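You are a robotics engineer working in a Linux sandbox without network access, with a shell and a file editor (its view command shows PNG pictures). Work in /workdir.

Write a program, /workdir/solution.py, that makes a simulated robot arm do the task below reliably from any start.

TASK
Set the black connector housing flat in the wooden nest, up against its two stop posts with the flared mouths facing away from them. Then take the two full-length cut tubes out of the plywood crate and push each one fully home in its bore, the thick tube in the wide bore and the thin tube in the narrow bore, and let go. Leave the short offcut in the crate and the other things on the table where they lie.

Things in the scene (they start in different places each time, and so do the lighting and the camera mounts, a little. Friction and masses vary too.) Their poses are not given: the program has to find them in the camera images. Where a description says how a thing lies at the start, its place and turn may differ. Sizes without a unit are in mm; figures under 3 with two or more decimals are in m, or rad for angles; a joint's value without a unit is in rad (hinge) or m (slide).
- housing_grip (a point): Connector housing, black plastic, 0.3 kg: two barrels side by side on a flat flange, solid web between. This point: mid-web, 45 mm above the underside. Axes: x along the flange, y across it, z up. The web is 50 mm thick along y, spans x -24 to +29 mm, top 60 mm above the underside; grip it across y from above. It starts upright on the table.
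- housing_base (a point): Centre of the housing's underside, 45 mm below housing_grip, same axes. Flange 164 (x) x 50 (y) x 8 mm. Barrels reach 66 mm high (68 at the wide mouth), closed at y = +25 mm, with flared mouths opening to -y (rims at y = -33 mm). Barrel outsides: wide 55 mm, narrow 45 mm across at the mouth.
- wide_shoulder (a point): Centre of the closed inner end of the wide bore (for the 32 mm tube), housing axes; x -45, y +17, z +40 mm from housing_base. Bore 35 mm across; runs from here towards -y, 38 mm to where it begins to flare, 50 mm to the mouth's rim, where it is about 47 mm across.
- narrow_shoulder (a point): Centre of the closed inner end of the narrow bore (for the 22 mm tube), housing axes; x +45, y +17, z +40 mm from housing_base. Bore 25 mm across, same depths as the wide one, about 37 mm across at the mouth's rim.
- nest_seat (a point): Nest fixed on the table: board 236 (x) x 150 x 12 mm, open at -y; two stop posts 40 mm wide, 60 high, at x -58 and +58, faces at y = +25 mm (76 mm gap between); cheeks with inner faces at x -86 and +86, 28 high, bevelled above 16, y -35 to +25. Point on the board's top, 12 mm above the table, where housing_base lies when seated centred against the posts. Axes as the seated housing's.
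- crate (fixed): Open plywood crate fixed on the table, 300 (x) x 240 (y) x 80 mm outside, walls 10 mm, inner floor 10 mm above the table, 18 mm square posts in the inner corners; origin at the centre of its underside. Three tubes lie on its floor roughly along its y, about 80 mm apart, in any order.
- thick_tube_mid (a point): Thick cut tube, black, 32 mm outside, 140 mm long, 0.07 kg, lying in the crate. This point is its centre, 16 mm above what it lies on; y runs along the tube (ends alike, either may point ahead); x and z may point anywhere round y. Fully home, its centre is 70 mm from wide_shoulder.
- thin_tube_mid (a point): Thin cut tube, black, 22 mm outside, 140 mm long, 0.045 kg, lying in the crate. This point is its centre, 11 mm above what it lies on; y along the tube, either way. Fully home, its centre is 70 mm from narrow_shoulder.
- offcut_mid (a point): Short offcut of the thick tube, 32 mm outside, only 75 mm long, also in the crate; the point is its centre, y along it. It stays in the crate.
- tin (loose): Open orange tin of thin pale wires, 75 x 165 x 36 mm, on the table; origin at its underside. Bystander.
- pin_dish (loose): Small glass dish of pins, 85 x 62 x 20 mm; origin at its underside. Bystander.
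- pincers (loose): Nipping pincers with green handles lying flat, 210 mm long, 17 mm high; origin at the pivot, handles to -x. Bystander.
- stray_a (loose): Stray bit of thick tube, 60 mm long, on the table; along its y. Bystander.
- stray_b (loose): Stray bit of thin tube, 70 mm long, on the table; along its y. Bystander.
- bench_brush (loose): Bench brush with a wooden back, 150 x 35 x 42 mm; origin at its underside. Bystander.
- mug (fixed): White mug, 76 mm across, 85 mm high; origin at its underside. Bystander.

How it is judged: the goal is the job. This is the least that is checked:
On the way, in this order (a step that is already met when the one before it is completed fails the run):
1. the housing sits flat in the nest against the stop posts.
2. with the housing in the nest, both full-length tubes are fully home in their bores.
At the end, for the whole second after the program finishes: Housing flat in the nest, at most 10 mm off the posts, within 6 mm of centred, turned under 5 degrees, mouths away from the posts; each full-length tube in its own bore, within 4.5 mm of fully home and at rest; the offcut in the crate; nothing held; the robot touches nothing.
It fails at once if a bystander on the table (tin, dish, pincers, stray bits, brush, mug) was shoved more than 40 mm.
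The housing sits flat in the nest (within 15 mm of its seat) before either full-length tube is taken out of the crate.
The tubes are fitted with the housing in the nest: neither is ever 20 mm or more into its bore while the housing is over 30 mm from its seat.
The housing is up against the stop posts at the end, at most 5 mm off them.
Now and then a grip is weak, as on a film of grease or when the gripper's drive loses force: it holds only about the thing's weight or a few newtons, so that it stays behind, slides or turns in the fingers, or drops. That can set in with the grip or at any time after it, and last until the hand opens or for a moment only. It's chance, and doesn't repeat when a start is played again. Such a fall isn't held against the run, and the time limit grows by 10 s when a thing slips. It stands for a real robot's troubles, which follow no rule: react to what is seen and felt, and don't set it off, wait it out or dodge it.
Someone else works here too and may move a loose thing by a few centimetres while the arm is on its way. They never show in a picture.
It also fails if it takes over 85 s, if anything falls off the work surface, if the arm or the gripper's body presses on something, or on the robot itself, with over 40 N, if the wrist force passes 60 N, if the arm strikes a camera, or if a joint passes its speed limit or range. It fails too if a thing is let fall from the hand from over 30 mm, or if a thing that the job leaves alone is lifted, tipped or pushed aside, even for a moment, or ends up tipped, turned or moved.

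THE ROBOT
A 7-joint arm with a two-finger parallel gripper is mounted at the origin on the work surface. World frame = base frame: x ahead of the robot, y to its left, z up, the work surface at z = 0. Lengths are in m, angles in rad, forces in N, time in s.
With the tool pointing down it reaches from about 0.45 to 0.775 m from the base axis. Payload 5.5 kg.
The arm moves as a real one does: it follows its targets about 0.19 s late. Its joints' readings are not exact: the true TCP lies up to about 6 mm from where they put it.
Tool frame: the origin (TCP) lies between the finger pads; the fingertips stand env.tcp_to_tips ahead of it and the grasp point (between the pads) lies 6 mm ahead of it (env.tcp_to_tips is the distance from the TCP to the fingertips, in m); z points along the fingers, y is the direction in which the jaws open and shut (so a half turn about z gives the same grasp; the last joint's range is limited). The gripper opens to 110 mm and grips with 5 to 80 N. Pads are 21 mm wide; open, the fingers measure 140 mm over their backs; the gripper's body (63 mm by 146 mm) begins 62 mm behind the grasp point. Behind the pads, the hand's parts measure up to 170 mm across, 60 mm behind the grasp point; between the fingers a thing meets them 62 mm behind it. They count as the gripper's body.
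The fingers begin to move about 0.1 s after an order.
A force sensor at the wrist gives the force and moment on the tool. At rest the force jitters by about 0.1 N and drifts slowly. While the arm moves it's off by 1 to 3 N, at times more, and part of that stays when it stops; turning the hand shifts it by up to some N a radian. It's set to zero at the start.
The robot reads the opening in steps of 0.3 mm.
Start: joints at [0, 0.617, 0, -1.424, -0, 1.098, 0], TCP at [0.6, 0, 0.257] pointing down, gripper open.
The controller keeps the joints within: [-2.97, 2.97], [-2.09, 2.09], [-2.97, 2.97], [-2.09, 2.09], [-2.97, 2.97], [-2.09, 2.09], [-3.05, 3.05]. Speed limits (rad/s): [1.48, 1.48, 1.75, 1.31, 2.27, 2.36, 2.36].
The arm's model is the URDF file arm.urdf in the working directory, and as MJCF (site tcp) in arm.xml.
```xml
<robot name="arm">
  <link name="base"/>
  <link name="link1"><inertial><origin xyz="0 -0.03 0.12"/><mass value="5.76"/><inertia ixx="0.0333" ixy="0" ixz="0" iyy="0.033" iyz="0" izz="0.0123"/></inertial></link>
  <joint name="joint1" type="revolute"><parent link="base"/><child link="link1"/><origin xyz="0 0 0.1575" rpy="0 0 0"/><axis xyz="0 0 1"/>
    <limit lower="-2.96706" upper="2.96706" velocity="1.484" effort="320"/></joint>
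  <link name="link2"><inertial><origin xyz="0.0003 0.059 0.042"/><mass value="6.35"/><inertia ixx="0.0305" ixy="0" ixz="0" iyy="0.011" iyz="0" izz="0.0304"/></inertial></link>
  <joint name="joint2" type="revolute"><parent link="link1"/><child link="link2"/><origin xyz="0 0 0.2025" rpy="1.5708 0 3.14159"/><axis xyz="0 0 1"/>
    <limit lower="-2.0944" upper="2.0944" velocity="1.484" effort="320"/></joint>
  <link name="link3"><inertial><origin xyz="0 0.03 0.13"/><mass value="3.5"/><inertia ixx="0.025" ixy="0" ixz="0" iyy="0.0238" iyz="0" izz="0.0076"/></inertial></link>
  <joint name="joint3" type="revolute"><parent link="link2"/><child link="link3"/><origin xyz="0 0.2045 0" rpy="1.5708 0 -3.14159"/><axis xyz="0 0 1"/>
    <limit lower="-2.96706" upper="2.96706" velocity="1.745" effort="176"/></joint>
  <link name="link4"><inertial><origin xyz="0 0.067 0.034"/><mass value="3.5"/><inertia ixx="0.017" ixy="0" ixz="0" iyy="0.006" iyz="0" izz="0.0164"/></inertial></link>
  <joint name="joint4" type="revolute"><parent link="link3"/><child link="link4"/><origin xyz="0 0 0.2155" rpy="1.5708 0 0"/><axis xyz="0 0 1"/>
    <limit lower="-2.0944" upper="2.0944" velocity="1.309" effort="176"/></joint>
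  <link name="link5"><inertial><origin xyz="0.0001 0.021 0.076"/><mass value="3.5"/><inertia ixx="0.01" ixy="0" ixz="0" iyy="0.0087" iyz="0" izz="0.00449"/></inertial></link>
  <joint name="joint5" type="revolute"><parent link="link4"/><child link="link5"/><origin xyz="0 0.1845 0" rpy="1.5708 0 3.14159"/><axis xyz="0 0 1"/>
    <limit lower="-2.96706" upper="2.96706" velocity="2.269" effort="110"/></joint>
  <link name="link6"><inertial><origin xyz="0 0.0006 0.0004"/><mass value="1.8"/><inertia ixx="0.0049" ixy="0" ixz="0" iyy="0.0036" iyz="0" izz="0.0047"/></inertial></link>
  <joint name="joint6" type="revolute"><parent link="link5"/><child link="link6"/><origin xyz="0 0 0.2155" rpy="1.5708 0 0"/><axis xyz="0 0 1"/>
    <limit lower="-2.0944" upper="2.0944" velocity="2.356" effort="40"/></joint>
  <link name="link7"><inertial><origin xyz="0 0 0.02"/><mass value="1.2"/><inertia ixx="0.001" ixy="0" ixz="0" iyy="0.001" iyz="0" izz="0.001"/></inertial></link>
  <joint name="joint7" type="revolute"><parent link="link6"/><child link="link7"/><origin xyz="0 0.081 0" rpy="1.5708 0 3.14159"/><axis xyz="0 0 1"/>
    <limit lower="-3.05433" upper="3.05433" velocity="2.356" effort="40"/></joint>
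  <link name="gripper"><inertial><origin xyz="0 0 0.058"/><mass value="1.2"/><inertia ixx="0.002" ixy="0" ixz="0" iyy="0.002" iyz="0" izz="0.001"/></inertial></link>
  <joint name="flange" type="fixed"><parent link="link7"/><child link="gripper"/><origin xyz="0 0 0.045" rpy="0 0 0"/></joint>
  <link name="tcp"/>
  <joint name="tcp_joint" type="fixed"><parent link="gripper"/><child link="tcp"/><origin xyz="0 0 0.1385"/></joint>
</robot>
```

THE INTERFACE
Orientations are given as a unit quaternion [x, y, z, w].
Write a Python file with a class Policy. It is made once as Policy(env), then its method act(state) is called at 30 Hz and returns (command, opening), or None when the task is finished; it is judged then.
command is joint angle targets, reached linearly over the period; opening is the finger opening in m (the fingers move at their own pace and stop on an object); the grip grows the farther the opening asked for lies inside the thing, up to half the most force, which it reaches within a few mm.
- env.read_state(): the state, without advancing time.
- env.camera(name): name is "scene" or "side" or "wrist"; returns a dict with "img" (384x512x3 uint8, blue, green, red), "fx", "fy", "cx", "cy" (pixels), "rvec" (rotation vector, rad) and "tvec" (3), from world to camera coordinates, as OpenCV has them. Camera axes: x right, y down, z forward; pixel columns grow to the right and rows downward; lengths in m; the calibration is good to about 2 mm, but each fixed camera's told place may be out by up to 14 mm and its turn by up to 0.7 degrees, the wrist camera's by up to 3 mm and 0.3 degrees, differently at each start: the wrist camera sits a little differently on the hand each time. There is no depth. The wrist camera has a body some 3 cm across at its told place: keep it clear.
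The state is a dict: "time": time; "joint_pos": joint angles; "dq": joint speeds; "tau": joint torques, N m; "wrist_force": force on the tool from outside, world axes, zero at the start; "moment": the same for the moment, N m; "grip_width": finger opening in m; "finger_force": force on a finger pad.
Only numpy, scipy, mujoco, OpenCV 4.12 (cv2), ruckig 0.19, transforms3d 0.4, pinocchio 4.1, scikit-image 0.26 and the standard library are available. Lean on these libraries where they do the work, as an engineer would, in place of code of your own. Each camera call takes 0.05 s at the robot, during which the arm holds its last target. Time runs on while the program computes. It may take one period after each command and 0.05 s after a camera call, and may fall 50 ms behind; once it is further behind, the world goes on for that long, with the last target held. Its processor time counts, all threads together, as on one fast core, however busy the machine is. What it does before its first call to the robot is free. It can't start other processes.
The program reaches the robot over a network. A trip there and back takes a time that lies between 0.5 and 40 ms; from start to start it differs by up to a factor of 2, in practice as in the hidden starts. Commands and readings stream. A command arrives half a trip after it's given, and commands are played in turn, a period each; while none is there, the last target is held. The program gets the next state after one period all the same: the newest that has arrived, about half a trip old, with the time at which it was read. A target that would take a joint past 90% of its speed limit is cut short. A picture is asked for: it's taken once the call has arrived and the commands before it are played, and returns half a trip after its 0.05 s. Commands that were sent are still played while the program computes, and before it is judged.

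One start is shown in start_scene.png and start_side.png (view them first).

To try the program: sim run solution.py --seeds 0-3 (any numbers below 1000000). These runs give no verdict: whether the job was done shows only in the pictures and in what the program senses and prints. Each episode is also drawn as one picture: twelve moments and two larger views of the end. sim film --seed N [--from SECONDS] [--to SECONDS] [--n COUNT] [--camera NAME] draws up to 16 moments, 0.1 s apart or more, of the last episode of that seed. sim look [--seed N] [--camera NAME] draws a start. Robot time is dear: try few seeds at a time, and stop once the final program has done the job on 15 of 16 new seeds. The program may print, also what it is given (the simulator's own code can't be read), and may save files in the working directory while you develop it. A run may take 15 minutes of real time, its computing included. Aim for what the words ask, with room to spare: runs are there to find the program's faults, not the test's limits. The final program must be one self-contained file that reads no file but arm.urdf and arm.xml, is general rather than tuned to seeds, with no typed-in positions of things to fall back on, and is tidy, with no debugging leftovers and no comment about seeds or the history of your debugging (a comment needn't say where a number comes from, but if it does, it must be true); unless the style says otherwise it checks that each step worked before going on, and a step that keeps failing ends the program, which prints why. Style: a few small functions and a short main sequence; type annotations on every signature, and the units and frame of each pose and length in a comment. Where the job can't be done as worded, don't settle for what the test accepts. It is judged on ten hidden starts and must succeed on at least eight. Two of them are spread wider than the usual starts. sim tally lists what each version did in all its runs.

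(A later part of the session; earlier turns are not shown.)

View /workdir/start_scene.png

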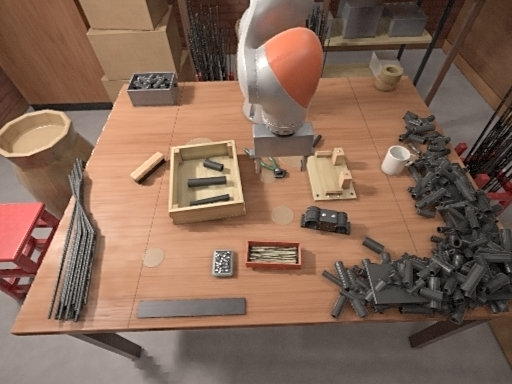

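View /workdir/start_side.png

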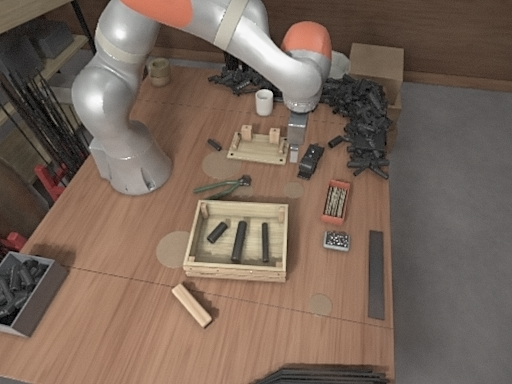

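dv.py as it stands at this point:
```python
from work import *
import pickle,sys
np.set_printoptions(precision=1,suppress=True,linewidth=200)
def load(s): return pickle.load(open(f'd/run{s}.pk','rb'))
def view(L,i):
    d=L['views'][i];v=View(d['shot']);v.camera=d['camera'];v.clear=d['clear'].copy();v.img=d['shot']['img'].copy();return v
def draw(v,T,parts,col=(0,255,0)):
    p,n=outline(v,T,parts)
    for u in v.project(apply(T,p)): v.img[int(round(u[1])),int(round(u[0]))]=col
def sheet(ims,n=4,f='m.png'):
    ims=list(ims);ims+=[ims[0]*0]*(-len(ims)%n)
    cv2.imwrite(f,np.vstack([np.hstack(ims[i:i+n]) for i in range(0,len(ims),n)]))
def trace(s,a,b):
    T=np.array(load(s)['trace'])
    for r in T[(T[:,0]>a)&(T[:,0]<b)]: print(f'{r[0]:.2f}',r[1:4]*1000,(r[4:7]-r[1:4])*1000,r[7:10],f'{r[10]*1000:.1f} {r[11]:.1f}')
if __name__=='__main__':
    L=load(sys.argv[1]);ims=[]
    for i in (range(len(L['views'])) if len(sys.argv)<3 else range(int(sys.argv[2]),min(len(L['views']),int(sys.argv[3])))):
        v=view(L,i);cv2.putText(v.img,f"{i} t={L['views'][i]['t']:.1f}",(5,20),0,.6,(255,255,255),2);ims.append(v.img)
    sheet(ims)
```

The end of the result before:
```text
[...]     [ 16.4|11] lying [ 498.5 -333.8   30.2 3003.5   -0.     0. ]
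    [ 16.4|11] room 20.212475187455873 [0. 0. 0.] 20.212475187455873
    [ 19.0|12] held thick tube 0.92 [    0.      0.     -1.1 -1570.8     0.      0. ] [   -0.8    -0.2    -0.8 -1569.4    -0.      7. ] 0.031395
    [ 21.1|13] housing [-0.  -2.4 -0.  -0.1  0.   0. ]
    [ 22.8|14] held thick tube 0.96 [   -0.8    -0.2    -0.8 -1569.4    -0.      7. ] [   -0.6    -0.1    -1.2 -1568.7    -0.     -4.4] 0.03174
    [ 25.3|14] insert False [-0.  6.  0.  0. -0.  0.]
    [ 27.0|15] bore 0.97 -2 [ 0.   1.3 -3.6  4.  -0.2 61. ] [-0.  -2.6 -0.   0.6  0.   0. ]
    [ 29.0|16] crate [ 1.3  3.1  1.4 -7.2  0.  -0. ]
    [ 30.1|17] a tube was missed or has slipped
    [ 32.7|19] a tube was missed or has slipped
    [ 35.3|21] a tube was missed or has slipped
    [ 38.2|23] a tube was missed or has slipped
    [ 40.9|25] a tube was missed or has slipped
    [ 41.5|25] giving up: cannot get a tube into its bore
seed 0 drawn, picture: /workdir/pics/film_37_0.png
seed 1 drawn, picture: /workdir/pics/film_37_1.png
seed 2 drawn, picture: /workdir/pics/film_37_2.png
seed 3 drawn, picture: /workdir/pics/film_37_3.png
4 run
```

```bash
cd /workdir; python -c "
from dv import *
sheet([view(load(s),i).img for s,i in ((2,10),(2,11),(2,13),(2,14),(2,15),(2,17),(3,16),(3,17),(0,12),(0,14),(0,22),(0,9))]);trace(2,25.3,26.6);print();trace(0,12.6,14.3);print();trace(1,25.5,26.4)"
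```

View /workdir/m.png

View /workdir/pics/film_37_0.png

```text
25.31 [424.   85.3  68.1] [ 0.   0.  -1.1] [-0.7  1.7 -2.9] 31.7 18.1
25.34 [423.8  85.3  67.4] [ 0.1  0.  -0.4] [-0.9  0.9 -2.1] 31.7 18.1
25.38 [423.8  85.3  67.1] [ 0.1  0.  -0.1] [-0.7  1.5 -1.2] 31.7 18.1
25.41 [423.8  85.3  66.9] [0.1 0.  0. ] [-0.7  1.5 -0.9] 31.7 18.1
25.44 [423.9  85.3  66.9] [0.1 0.  0.1] [-0.6  1.5 -0.7] 31.7 18.1
25.54 [423.9  85.3  66.9] [0.  0.1 0. ] [-0.7  1.4 -0.4] 31.7 18.1
25.57 [423.9  85.3  66.9] [0.1 0.3 0. ] [-0.6  1.3 -0.6] 31.7 18.1
25.61 [423.9  85.3  66.9] [0.1 0.6 0. ] [-0.6  1.4 -0.6] 31.7 18.1
25.64 [423.9  85.3  67. ] [ 0.2  1.2 -0. ] [-0.6  1.4 -0.6] 31.7 18.1
25.68 [423.9  85.4  67. ] [ 0.2  2.  -0. ] [-0.5  1.2 -0.5] 31.7 18.1
25.71 [424.   85.5  67. ] [ 0.3  2.7 -0.1] [-0.7  1.1 -0.4] 31.7 18.1
25.74 [424.   85.9  66.9] [ 0.4  3.3 -0.1] [-0.5  1.3 -0.2] 31.7 18.1
25.77 [424.   86.2  66.9] [ 0.5  3.9 -0.1] [ 0.2 -9.5 -0.1] 31.7 18.1
25.81 [424.1  86.6  66.9] [ 0.5  4.4 -0. ] [  0.8 -18.5  -0. ] 31.7 18.2
25.84 [424.1  86.9  66.8] [0. 0. 0.] [  3.1 -27.2   0.2] 31.7 18.4
25.88 [424.3  87.4  66.8] [-0.2 -0.5  0. ] [  3.3 -28.5   0.7] 31.7 18.5
25.91 [424.4  88.1  66.8] [-0.3 -1.2  0. ] [  3.  -27.9   0.8] 31.7 18.6
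25.94 [424.5  88.6  66.8] [-0.4 -1.7  0. ] [  2.7 -24.8   0.9] 31.7 18.6
25.98 [424.5  88.4  66.8] [-0.3 -1.5  0. ] [  2.  -17.7   0.6] 31.7 18.5
26.01 [424.4  88.2  66.8] [-0.3 -1.3  0. ] [  1.6 -10.7   0.6] 31.7 18.5
26.04 [424.4  88.   66.8] [-0.3 -1.1  0. ] [ 1.2 -6.   0.5] 31.7 18.4
26.07 [424.4  87.8  66.8] [-0.2  0.1  0. ] [ 1.1 -3.   0.6] 31.7 18.4
26.11 [424.3  87.6  66.8] [-0.1  1.3 -0. ] [-0.3  0.3 -0.2] 31.7 18.6
26.14 [424.2  87.5  66.8] [ 0.   2.3 -0. ] [-0.7  1.3 -0.8] 31.7 18.5
26.18 [424.2  87.5  66.8] [ 0.1  3.2 -0. ] [-0.7  0.  -0.8] 31.7 18.5
26.21 [424.2  87.9  66.8] [ 0.2  3.8 -0. ] [ 0.3 -7.7 -0. ] 31.7 18.6
26.24 [424.2  88.2  66.8] [0. 0. 0.] [  1.2 -18.2   0.5] 31.7 18.6
26.27 [424.2  88.6  66.8] [-0.  -0.3  0. ] [  1.9 -28.7   1.1] 31.7 18.7
26.31 [424.2  89.1  66.7] [-0.  -0.8  0.1] [  1.8 -27.3   1.1] 31.7 18.8
26.34 [424.3  89.5  66.7] [-0.1 -1.3  0.1] [  2.3 -23.9   1.2] 31.7 18.8
26.38 [424.3  89.4  66.7] [-0.1 -1.1  0.1] [  1.4 -18.6   1. ] 31.7 18.7
26.41 [424.3  89.2  66.7] [-0.1 -0.9  0.1] [  1.  -12.3   0.7] 31.7 18.6
26.44 [424.3  89.   66.8] [-0.1 -0.7  0. ] [ 0.9 -8.   0.3] 31.7 18.6
26.48 [424.3  88.8  66.8] [-0.1 -0.6  0. ] [ 0.8 -4.8 -0.1] 31.7 18.6
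26.51 [424.3  88.7  66.8] [-0.1 -0.5  0. ] [-0.6  1.9 -0.1] 33.1 0.0
26.54 [424.2  88.7  66.8] [-0.1 -0.4  0. ] [-0.7  1.4 -0.2] 38.6 0.0
26.57 [424.2  88.6  66.8] [-0.  -0.4  0. ] [-0.4  1.2 -0.1] 41.4 0.0

12.62 [406.8 309.1  60.1] [ 0.1  0.1 -0.9] [-0.1  0.2 -3.6] 50.0 16.1
12.66 [406.8 309.1  60.1] [ 0.1  0.1 -1.4] [ 0.1  0.2 -3.1] 50.0 16.1
12.69 [406.8 309.1  59.9] [ 0.1  0.1 -1.7] [-0.2  0.1 -3.1] 50.0 16.2
12.72 [406.8 309.2  59.6] [ 0.1  0.  -1.9] [-0.1  0.2 -3.2] 50.0 16.1
12.76 [406.8 309.1  59.2] [ 0.1  0.1 -2. ] [-0.3  0.2 -3.1] 50.0 16.1
12.79 [406.8 309.1  58.7] [ 0.1  0.1 -2. ] [-0.2  0.5 -3.6] 50.0 16.1
12.82 [406.8 309.2  58.2] [ 0.1  0.  -2.1] [-0.1  0.2 -3.6] 50.0 16.1
12.86 [406.8 309.2  57.7] [ 0.1  0.  -2.1] [-0.3  0.1 -3.6] 50.0 16.1
12.89 [406.8 309.1  57.2] [ 0.1  0.1 -2.1] [-0.3 -0.1 -3.6] 50.0 16.1
12.93 [406.8 309.1  56.7] [ 0.1  0.1 -2.1] [-0.1 -0.2 -3.6] 50.0 16.1
12.96 [406.8 309.1  56.2] [ 0.1  0.1 -2. ] [ 0.  -0.1 -3.2] 50.0 16.2
12.99 [406.8 309.2  55.7] [ 0.1  0.  -2.1] [-0.1 -0.3 -3.4] 50.0 16.1
13.03 [406.8 309.2  55.3] [ 0.1  0.1 -2.1] [-0.6 -0.4 -2.1] 50.0 15.0
13.06 [406.8 309.2  54.8] [0. 0. 0.] [-1.4  2.4  3.5] 50.0 12.8
13.09 [406.9 309.2  54.4] [-0.  -0.1  0.3] [-2.7 -2.9 18.3] 50.0 13.7
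13.12 [406.9 309.2  54.1] [-0.1 -0.1  0.7] [-2.8 -2.8 18.7] 50.0 14.0
13.16 [407.  309.2  53.9] [-0.1 -0.1  0.9] [-2.8 -2.6 18.1] 50.0 14.0
13.19 [406.9 309.2  54. ] [-0.1 -0.1  0.8] [-0.2 -0.3  2.5] 50.0 14.0
13.22 [406.9 309.2  54. ] [-0.1 -0.   0.8] [-0.3 -0.1 -3.6] 50.0 13.9
13.26 [406.8 309.1  54.1] [0.  0.  0.7] [-0.2  0.  -3.6] 50.0 13.9
13.29 [406.8 309.1  54.2] [0.  0.  0.5] [-0.3  0.  -3.6] 50.0 13.9
13.32 [406.8 309.1  54.3] [0.1 0.1 0.4] [-0.3 -0.2 -3.4] 50.0 4.9
13.36 [406.8 309.1  54.4] [0.1 0.  0.3] [-0.1  0.  -3.8] 50.0 2.9
13.39 [406.8 309.1  54.5] [0.1 0.  0.3] [-0.1 -0.  -3.4] 50.0 3.2
13.43 [406.8 309.1  54.5] [0.1 0.  0.2] [-0.3  0.1 -3.4] 50.0 3.2
13.46 [406.8 309.1  54.6] [0.1 0.  0.2] [-0.4  0.1 -3.5] 50.0 3.2
13.49 [406.7 309.1  54.6] [0.1 0.1 0.1] [-0.5  0.1 -3.6] 50.0 3.2
13.53 [406.8 309.1  54.6] [0.1 0.1 0.1] [-0.3  0.  -3.5] 50.0 3.2
13.56 [406.7 309.1  54.6] [0.1 0.2 0.1] [-0.4  0.  -3.4] 50.0 3.2
13.59 [406.7 309.1  54.6] [0.1 0.3 0.1] [-0.3  0.1 -3.6] 50.0 4.0
13.62 [406.8 309.1  54.7] [0.1 0.5 0.1] [-0.4 -0.  -3.5] 50.0 4.0
13.66 [406.7 309.1  54.7] [0.1 0.5 0.1] [-0.2 -0.2 -3.6] 50.0 4.0
13.69 [406.8 309.2  54.7] [0.1 0.6 0.1] [-0.2  0.2 -3.4] 50.0 4.0
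13.72 [406.7 309.3  54.7] [0.1 0.6 0.1] [-0.6  0.  -3.6] 50.0 4.0
13.76 [406.7 309.5  54.7] [0.1 0.6 0.1] [-0.2  0.1 -3.6] 50.0 4.0
13.79 [406.7 309.6  54.7] [0.  0.6 0.1] [-0.4 -0.1 -3.5] 50.0 4.0
13.82 [406.7 309.7  54.7] [0.1 0.6 0.1] [-0.4  0.1 -3.5] 50.0 4.0
13.86 [406.7 309.9  54.7] [0.1 0.6 0.1] [-0.5  0.  -3.6] 50.0 4.0
13.89 [406.7 310.   54.7] [0.1 0.6 0.1] [-0.2  0.2 -3.7] 50.0 4.0
13.93 [406.7 310.1  54.7] [0.  0.6 0.1] [ 0.3 -2.5 -2.7] 50.0 3.8
13.96 [406.7 310.1  54.7] [0.1 0.7 0.1] [ 0.  -3.8 -1.8] 50.0 3.9
13.99 [406.7 310.2  54.7] [0.  0.8 0.1] [ 0.5 -5.3 -1.9] 50.0 4.1
14.03 [406.7 310.2  54.6] [0.  0.8 0.1] [ 0.8 -6.5 -2.5] 50.0 4.4
14.06 [406.7 310.2  54.6] [0.1 0.8 0.1] [ 1.1 -7.4 -2.7] 50.0 4.7
14.09 [406.7 310.2  54.6] [0. 0. 0.] [ 1.2 -8.4 -2.9] 50.0 5.0
14.12 [406.7 310.2  54.6] [ 0. -0.  0.] [ 1.4 -9.  -2.9] 50.0 5.2
14.16 [406.7 310.3  54.6] [-0. -0.  0.] [ 1.6 -9.4 -3. ] 50.0 5.3
14.19 [406.7 310.2  54.6] [0. 0. 0.] [ 1.1 -7.9 -2.1] 50.0 5.0
14.22 [406.7 310.2  54.5] [-0.   0.1  0. ] [ 0.9 -6.1 -1.7] 50.0 4.9
14.26 [406.8 310.1  54.5] [-0.   0.1  0.1] [ 0.9 -5.2 -1.6] 50.0 4.9
14.29 [406.8 310.1  54.5] [-0.   0.1  0. ] [ 1.  -4.2 -1.6] 50.0 4.9

25.52 [487.7 214.3  61.7] [-0.2  4.3  0. ] [ 0.7  4.4 -0.9] 21.7 10.6
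25.56 [487.7 215.3  61.7] [-0.2  4.3  0. ] [ 0.8  4.5 -0.8] 21.7 10.6
25.59 [487.6 216.3  61.7] [-0.2  4.3  0. ] [ 0.5  4.7 -0.5] 21.7 10.6
25.62 [487.6 217.3  61.7] [-0.3  4.3  0. ] [ 0.9  4.4 -0.6] 21.7 10.6
25.66 [487.5 218.3  61.7] [-0.2  4.3  0. ] [ 0.7  4.5 -0.5] 21.7 10.6
25.69 [487.4 219.3  61.7] [-0.2  4.3  0. ] [ 1.   4.7 -0.6] 21.7 10.6
25.73 [487.4 220.3  61.7] [-0.2  4.3  0. ] [ 0.9  4.2 -0.7] 21.7 10.6
25.76 [487.3 221.3  61.7] [-0.2  4.3  0. ] [ 0.5  4.6 -0.7] 21.7 10.6
25.79 [487.3 222.3  61.7] [-0.3  4.3  0. ] [ 0.4  4.6 -1. ] 21.7 10.6
25.82 [487.2 223.3  61.7] [-0.2  4.3  0. ] [ 0.8  4.6 -0.1] 21.7 10.6
25.86 [487.1 224.3  61.7] [-0.3  4.3  0. ] [ 0.7  4.9 -0.3] 21.7 10.6
25.89 [487.1 225.3  61.7] [-0.3  4.3  0. ] [ 0.8  5.  -0.7] 21.7 10.6
25.93 [487.  226.3  61.7] [-0.2  4.3  0. ] [ 1.1  4.9 -0.3] 21.7 10.6
25.96 [487.  227.3  61.7] [-0.2  4.3  0. ] [ 0.8  4.5 -0.1] 21.7 10.6
25.99 [486.9 228.3  61.7] [-0.2  4.3  0. ] [ 0.4  4.4 -0.2] 21.7 10.6
26.02 [486.8 229.3  61.7] [-0.2  4.3  0. ] [ 0.8  4.6 -0.5] 21.7 10.6
26.06 [486.8 230.3  61.7] [-0.2  4.3  0. ] [ 1.7  4.4 -0.5] 21.7 10.6
26.09 [486.7 231.3  61.7] [-0.3  4.3  0. ] [ 1.4  4.5 -0.5] 21.7 10.6
26.12 [486.6 232.3  61.7] [-0.2  4.3  0. ] [ 0.6  3.9 -0.5] 21.7 10.6
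26.16 [486.6 233.2  61.7] [-0.2  4.3  0. ] [ 0.6  3.3 -0.5] 21.7 10.6
26.19 [486.5 234.2  61.7] [-0.2  3.3  0. ] [ 1.7 -4.5  1.4] 21.7 13.3
26.23 [486.4 234.5  61.6] [-0.1  3.   0.1] [  2.7 -18.7   1.8] 21.7 16.9
26.26 [486.4 234.8  61.5] [-0.   2.7  0.2] [  2.8 -19.4   1.8] 21.7 17.8
26.29 [486.4 235.3  61.5] [-0.   2.2  0.2] [  2.8 -18.1   1.8] 21.7 18.0
26.32 [486.4 236.1  61.6] [-0.   1.4  0.2] [-0.6  6.6  0.5] 24.5 0.0
26.36 [486.4 237.1  61.6] [-0.   0.5  0.1] [ 0.7  6.1 -0.1] 32.8 0.0
26.39 [486.4 237.4  61.7] [-0.   0.1  0. ] [ 0.4  5.  -0.1] 38.3 0.0
```

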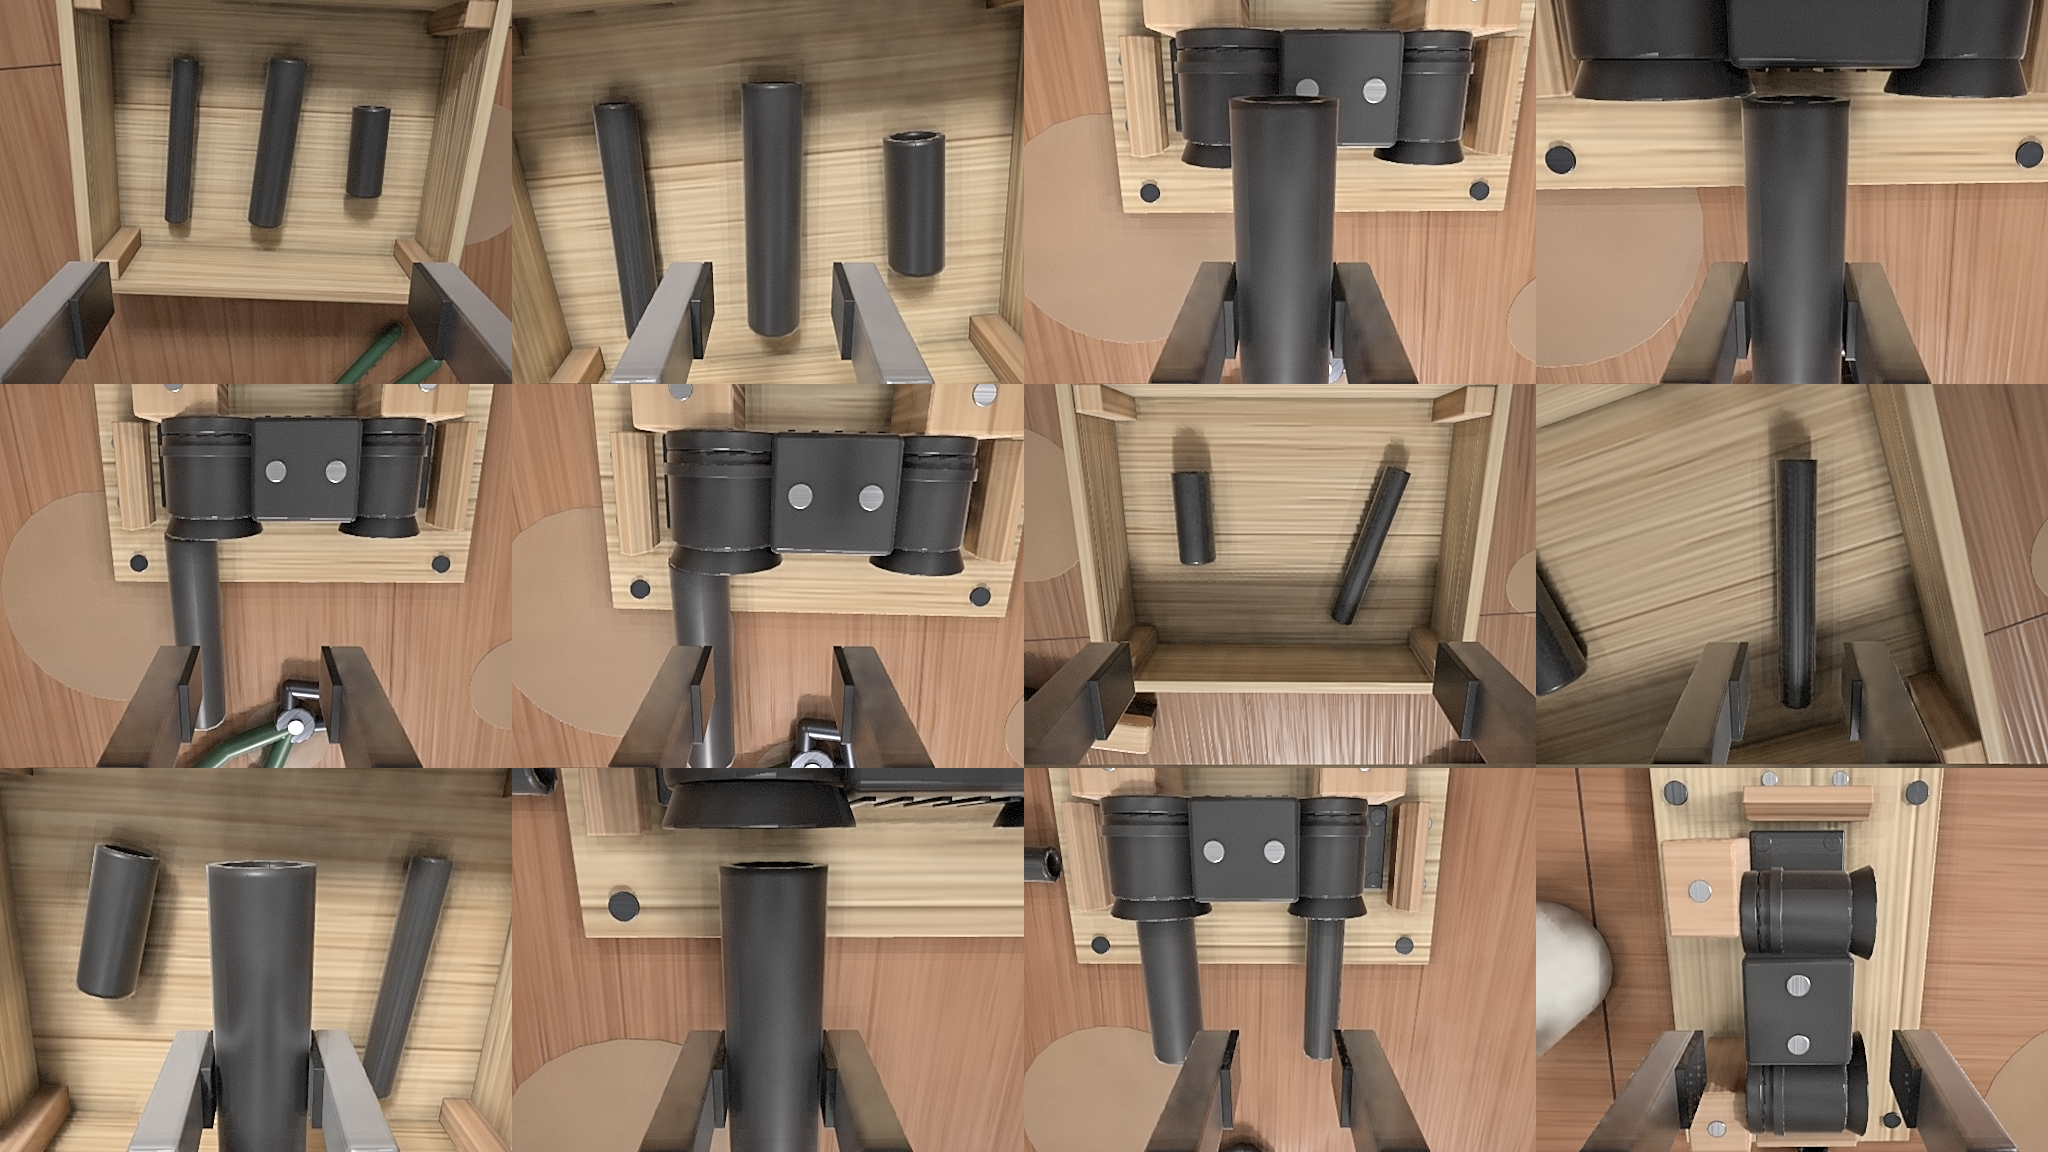

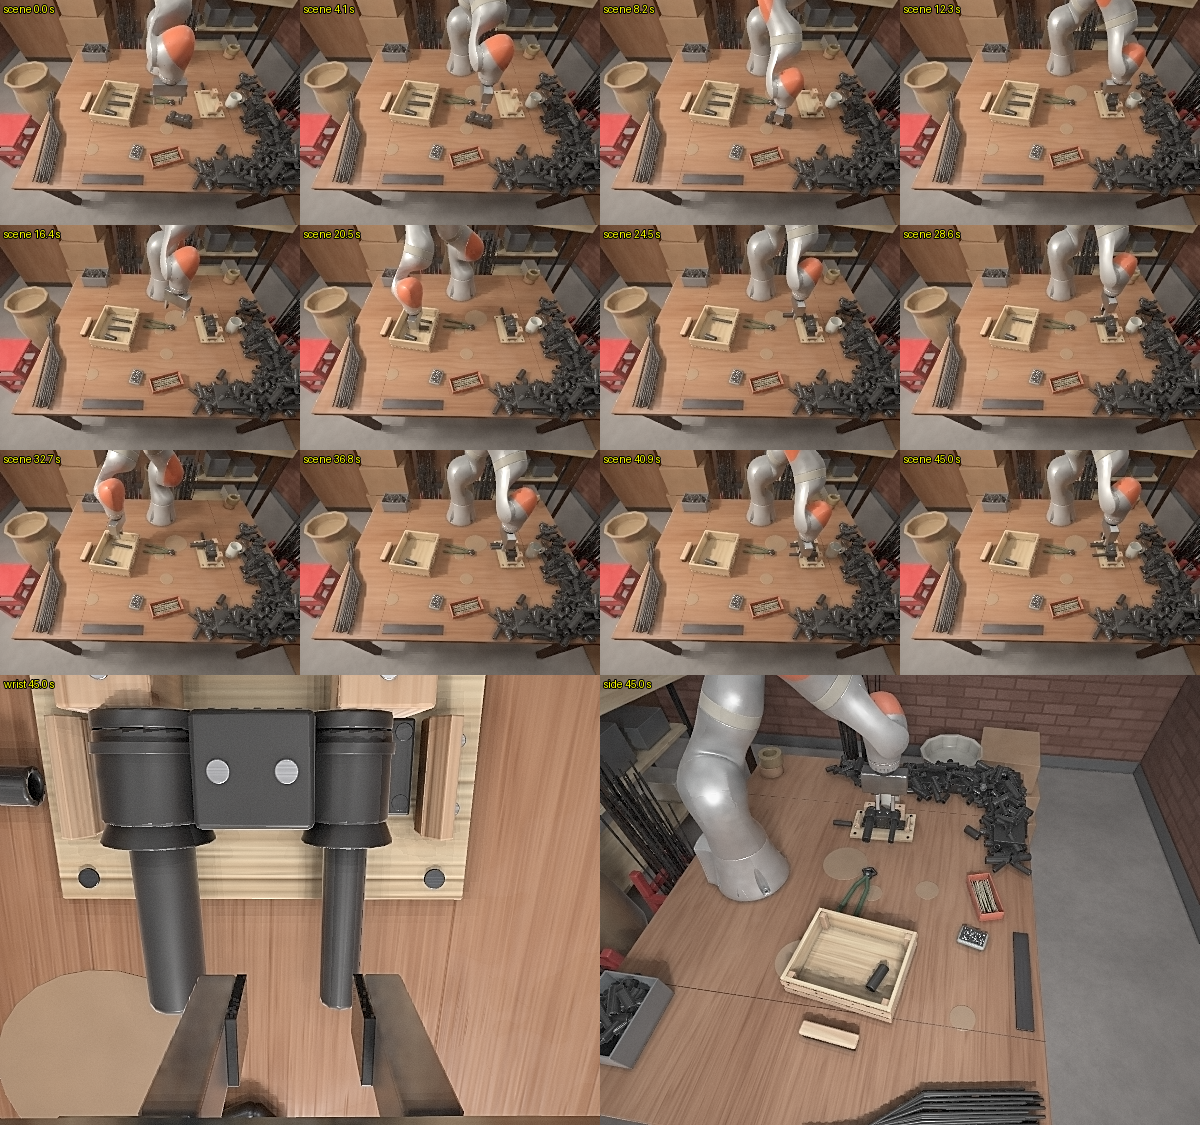

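```bash
cd /workdir; cat > t5.py <<'E'
from dv import *
G=lambda a:cv2.cvtColor(np.clip(a*255,0,255).astype(np.uint8),cv2.COLOR_GRAY2BGR)
ims=[]
for s,i in ((3,17),(2,15),(1,11),(4,20),(1,7)):
    v=view(load(s),i)
    f=cv2.GaussianBlur(v.img.astype(np.float32),(0,0),2);b,g,r=cv2.split(f)
    sat=(r-b)/(r+25);sat/=np.percentile(sat,70)
    ims+=[v.img,G(v.warm*.7),G(v.dark),G(sat*.7)]
    if s==3: print((v.warm[250,225:300:2]*100).astype(int));print((sat[250,225:300:2]*100).astype(int));print((v.bright[250,225:300:2]*100).astype(int));print((v.warm[290:350:2,262]*100).astype(int));print((sat[290:350:2,262]*100).astype(int))
sheet(ims)
E
python t5.py
```

View /workdir/m.png

```text
[76 75 74 73 70 66 59 55 50 43 31 18  8  3  1  1  2  1  0  1  1  3  4  5  9 17 22 28 36 39 41 43 45 48 49 51 52 53]
[82 83 83 83 83 85 86 84 80 74 63 45 24 11  5  3  2  1  1  1  3  5  9 14 23 34 44 54 68 79 84 86 87 89 91 92 91 90]
[85 81 79 78 73 65 56 51 53 44 37 26 29 30 29 37 45 58 51 56 54 42 32 36 30 34 37 48 35 37 38 38 41 43 40 39 43 46]
[ 0  0  1  0  0  0  1  1  2  1  2  2  2  2  3  6 12 26 43 50 50 49 48 48 46 45 43 41 42 47]
[  1   1   2   2   2   2   3   5   6   7   7   8   8  10  14  25  46  70  84  93  98  98  97  99 101 102 103 108 117 120]
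```

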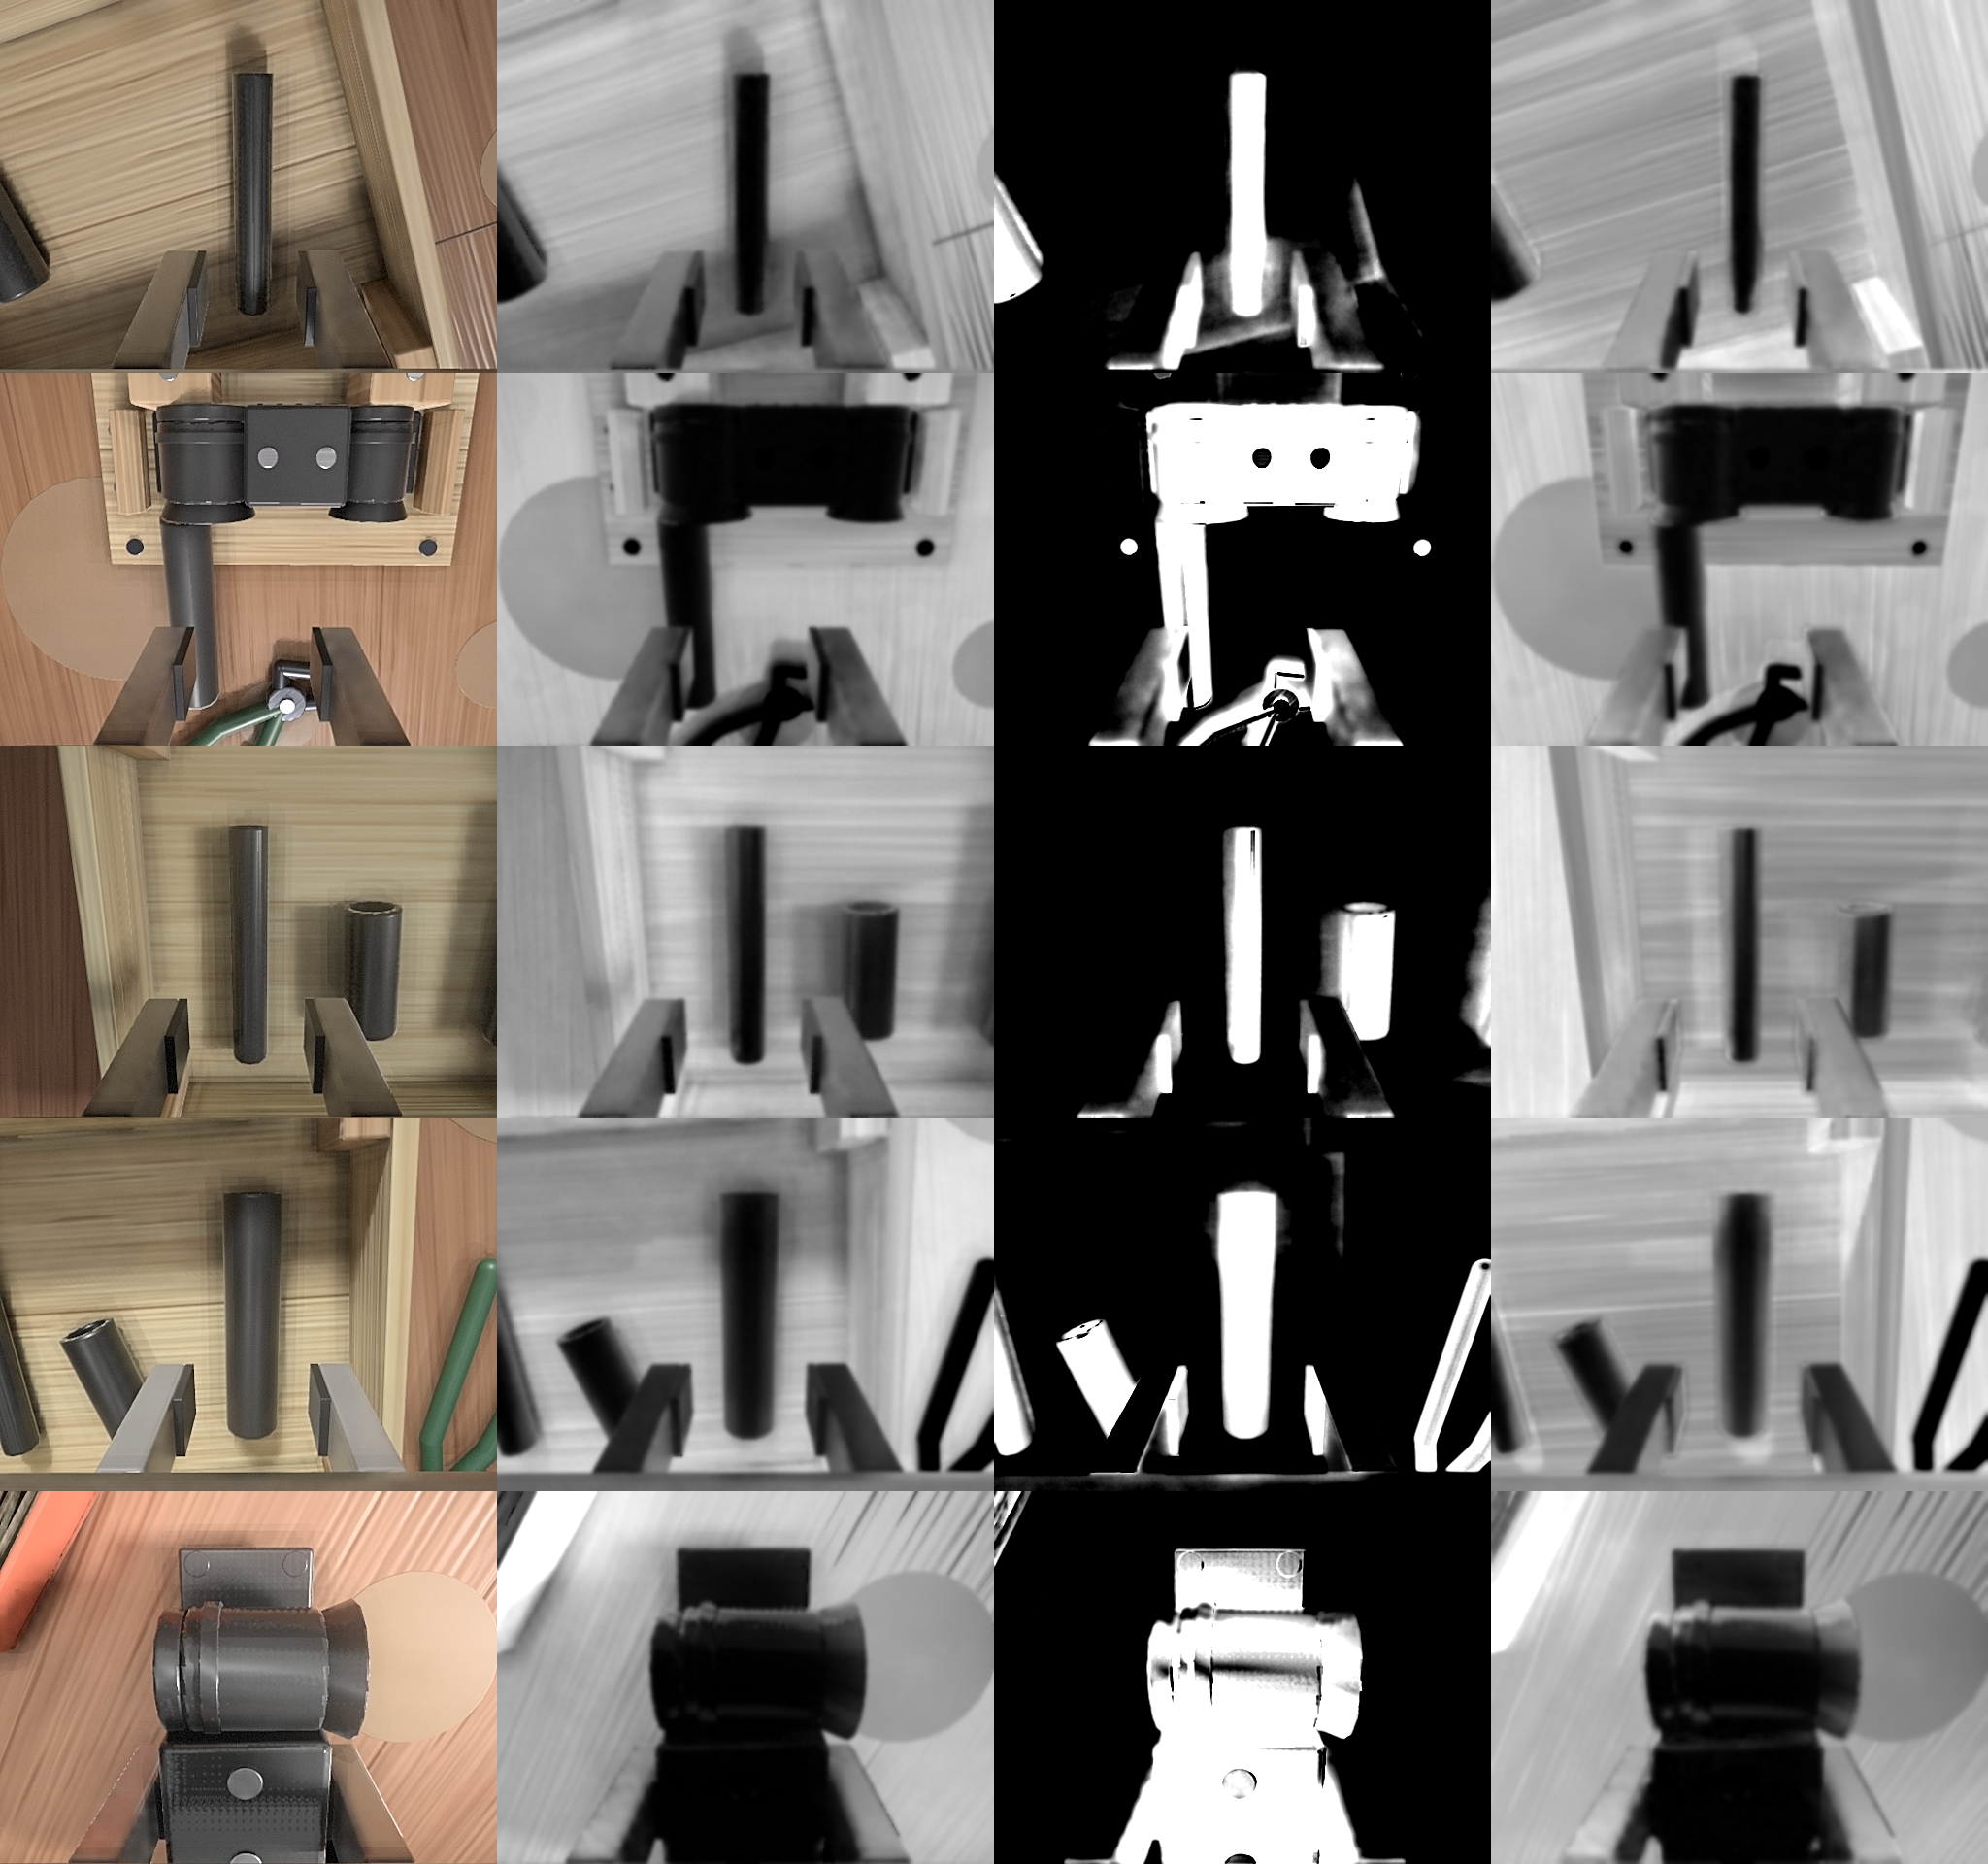

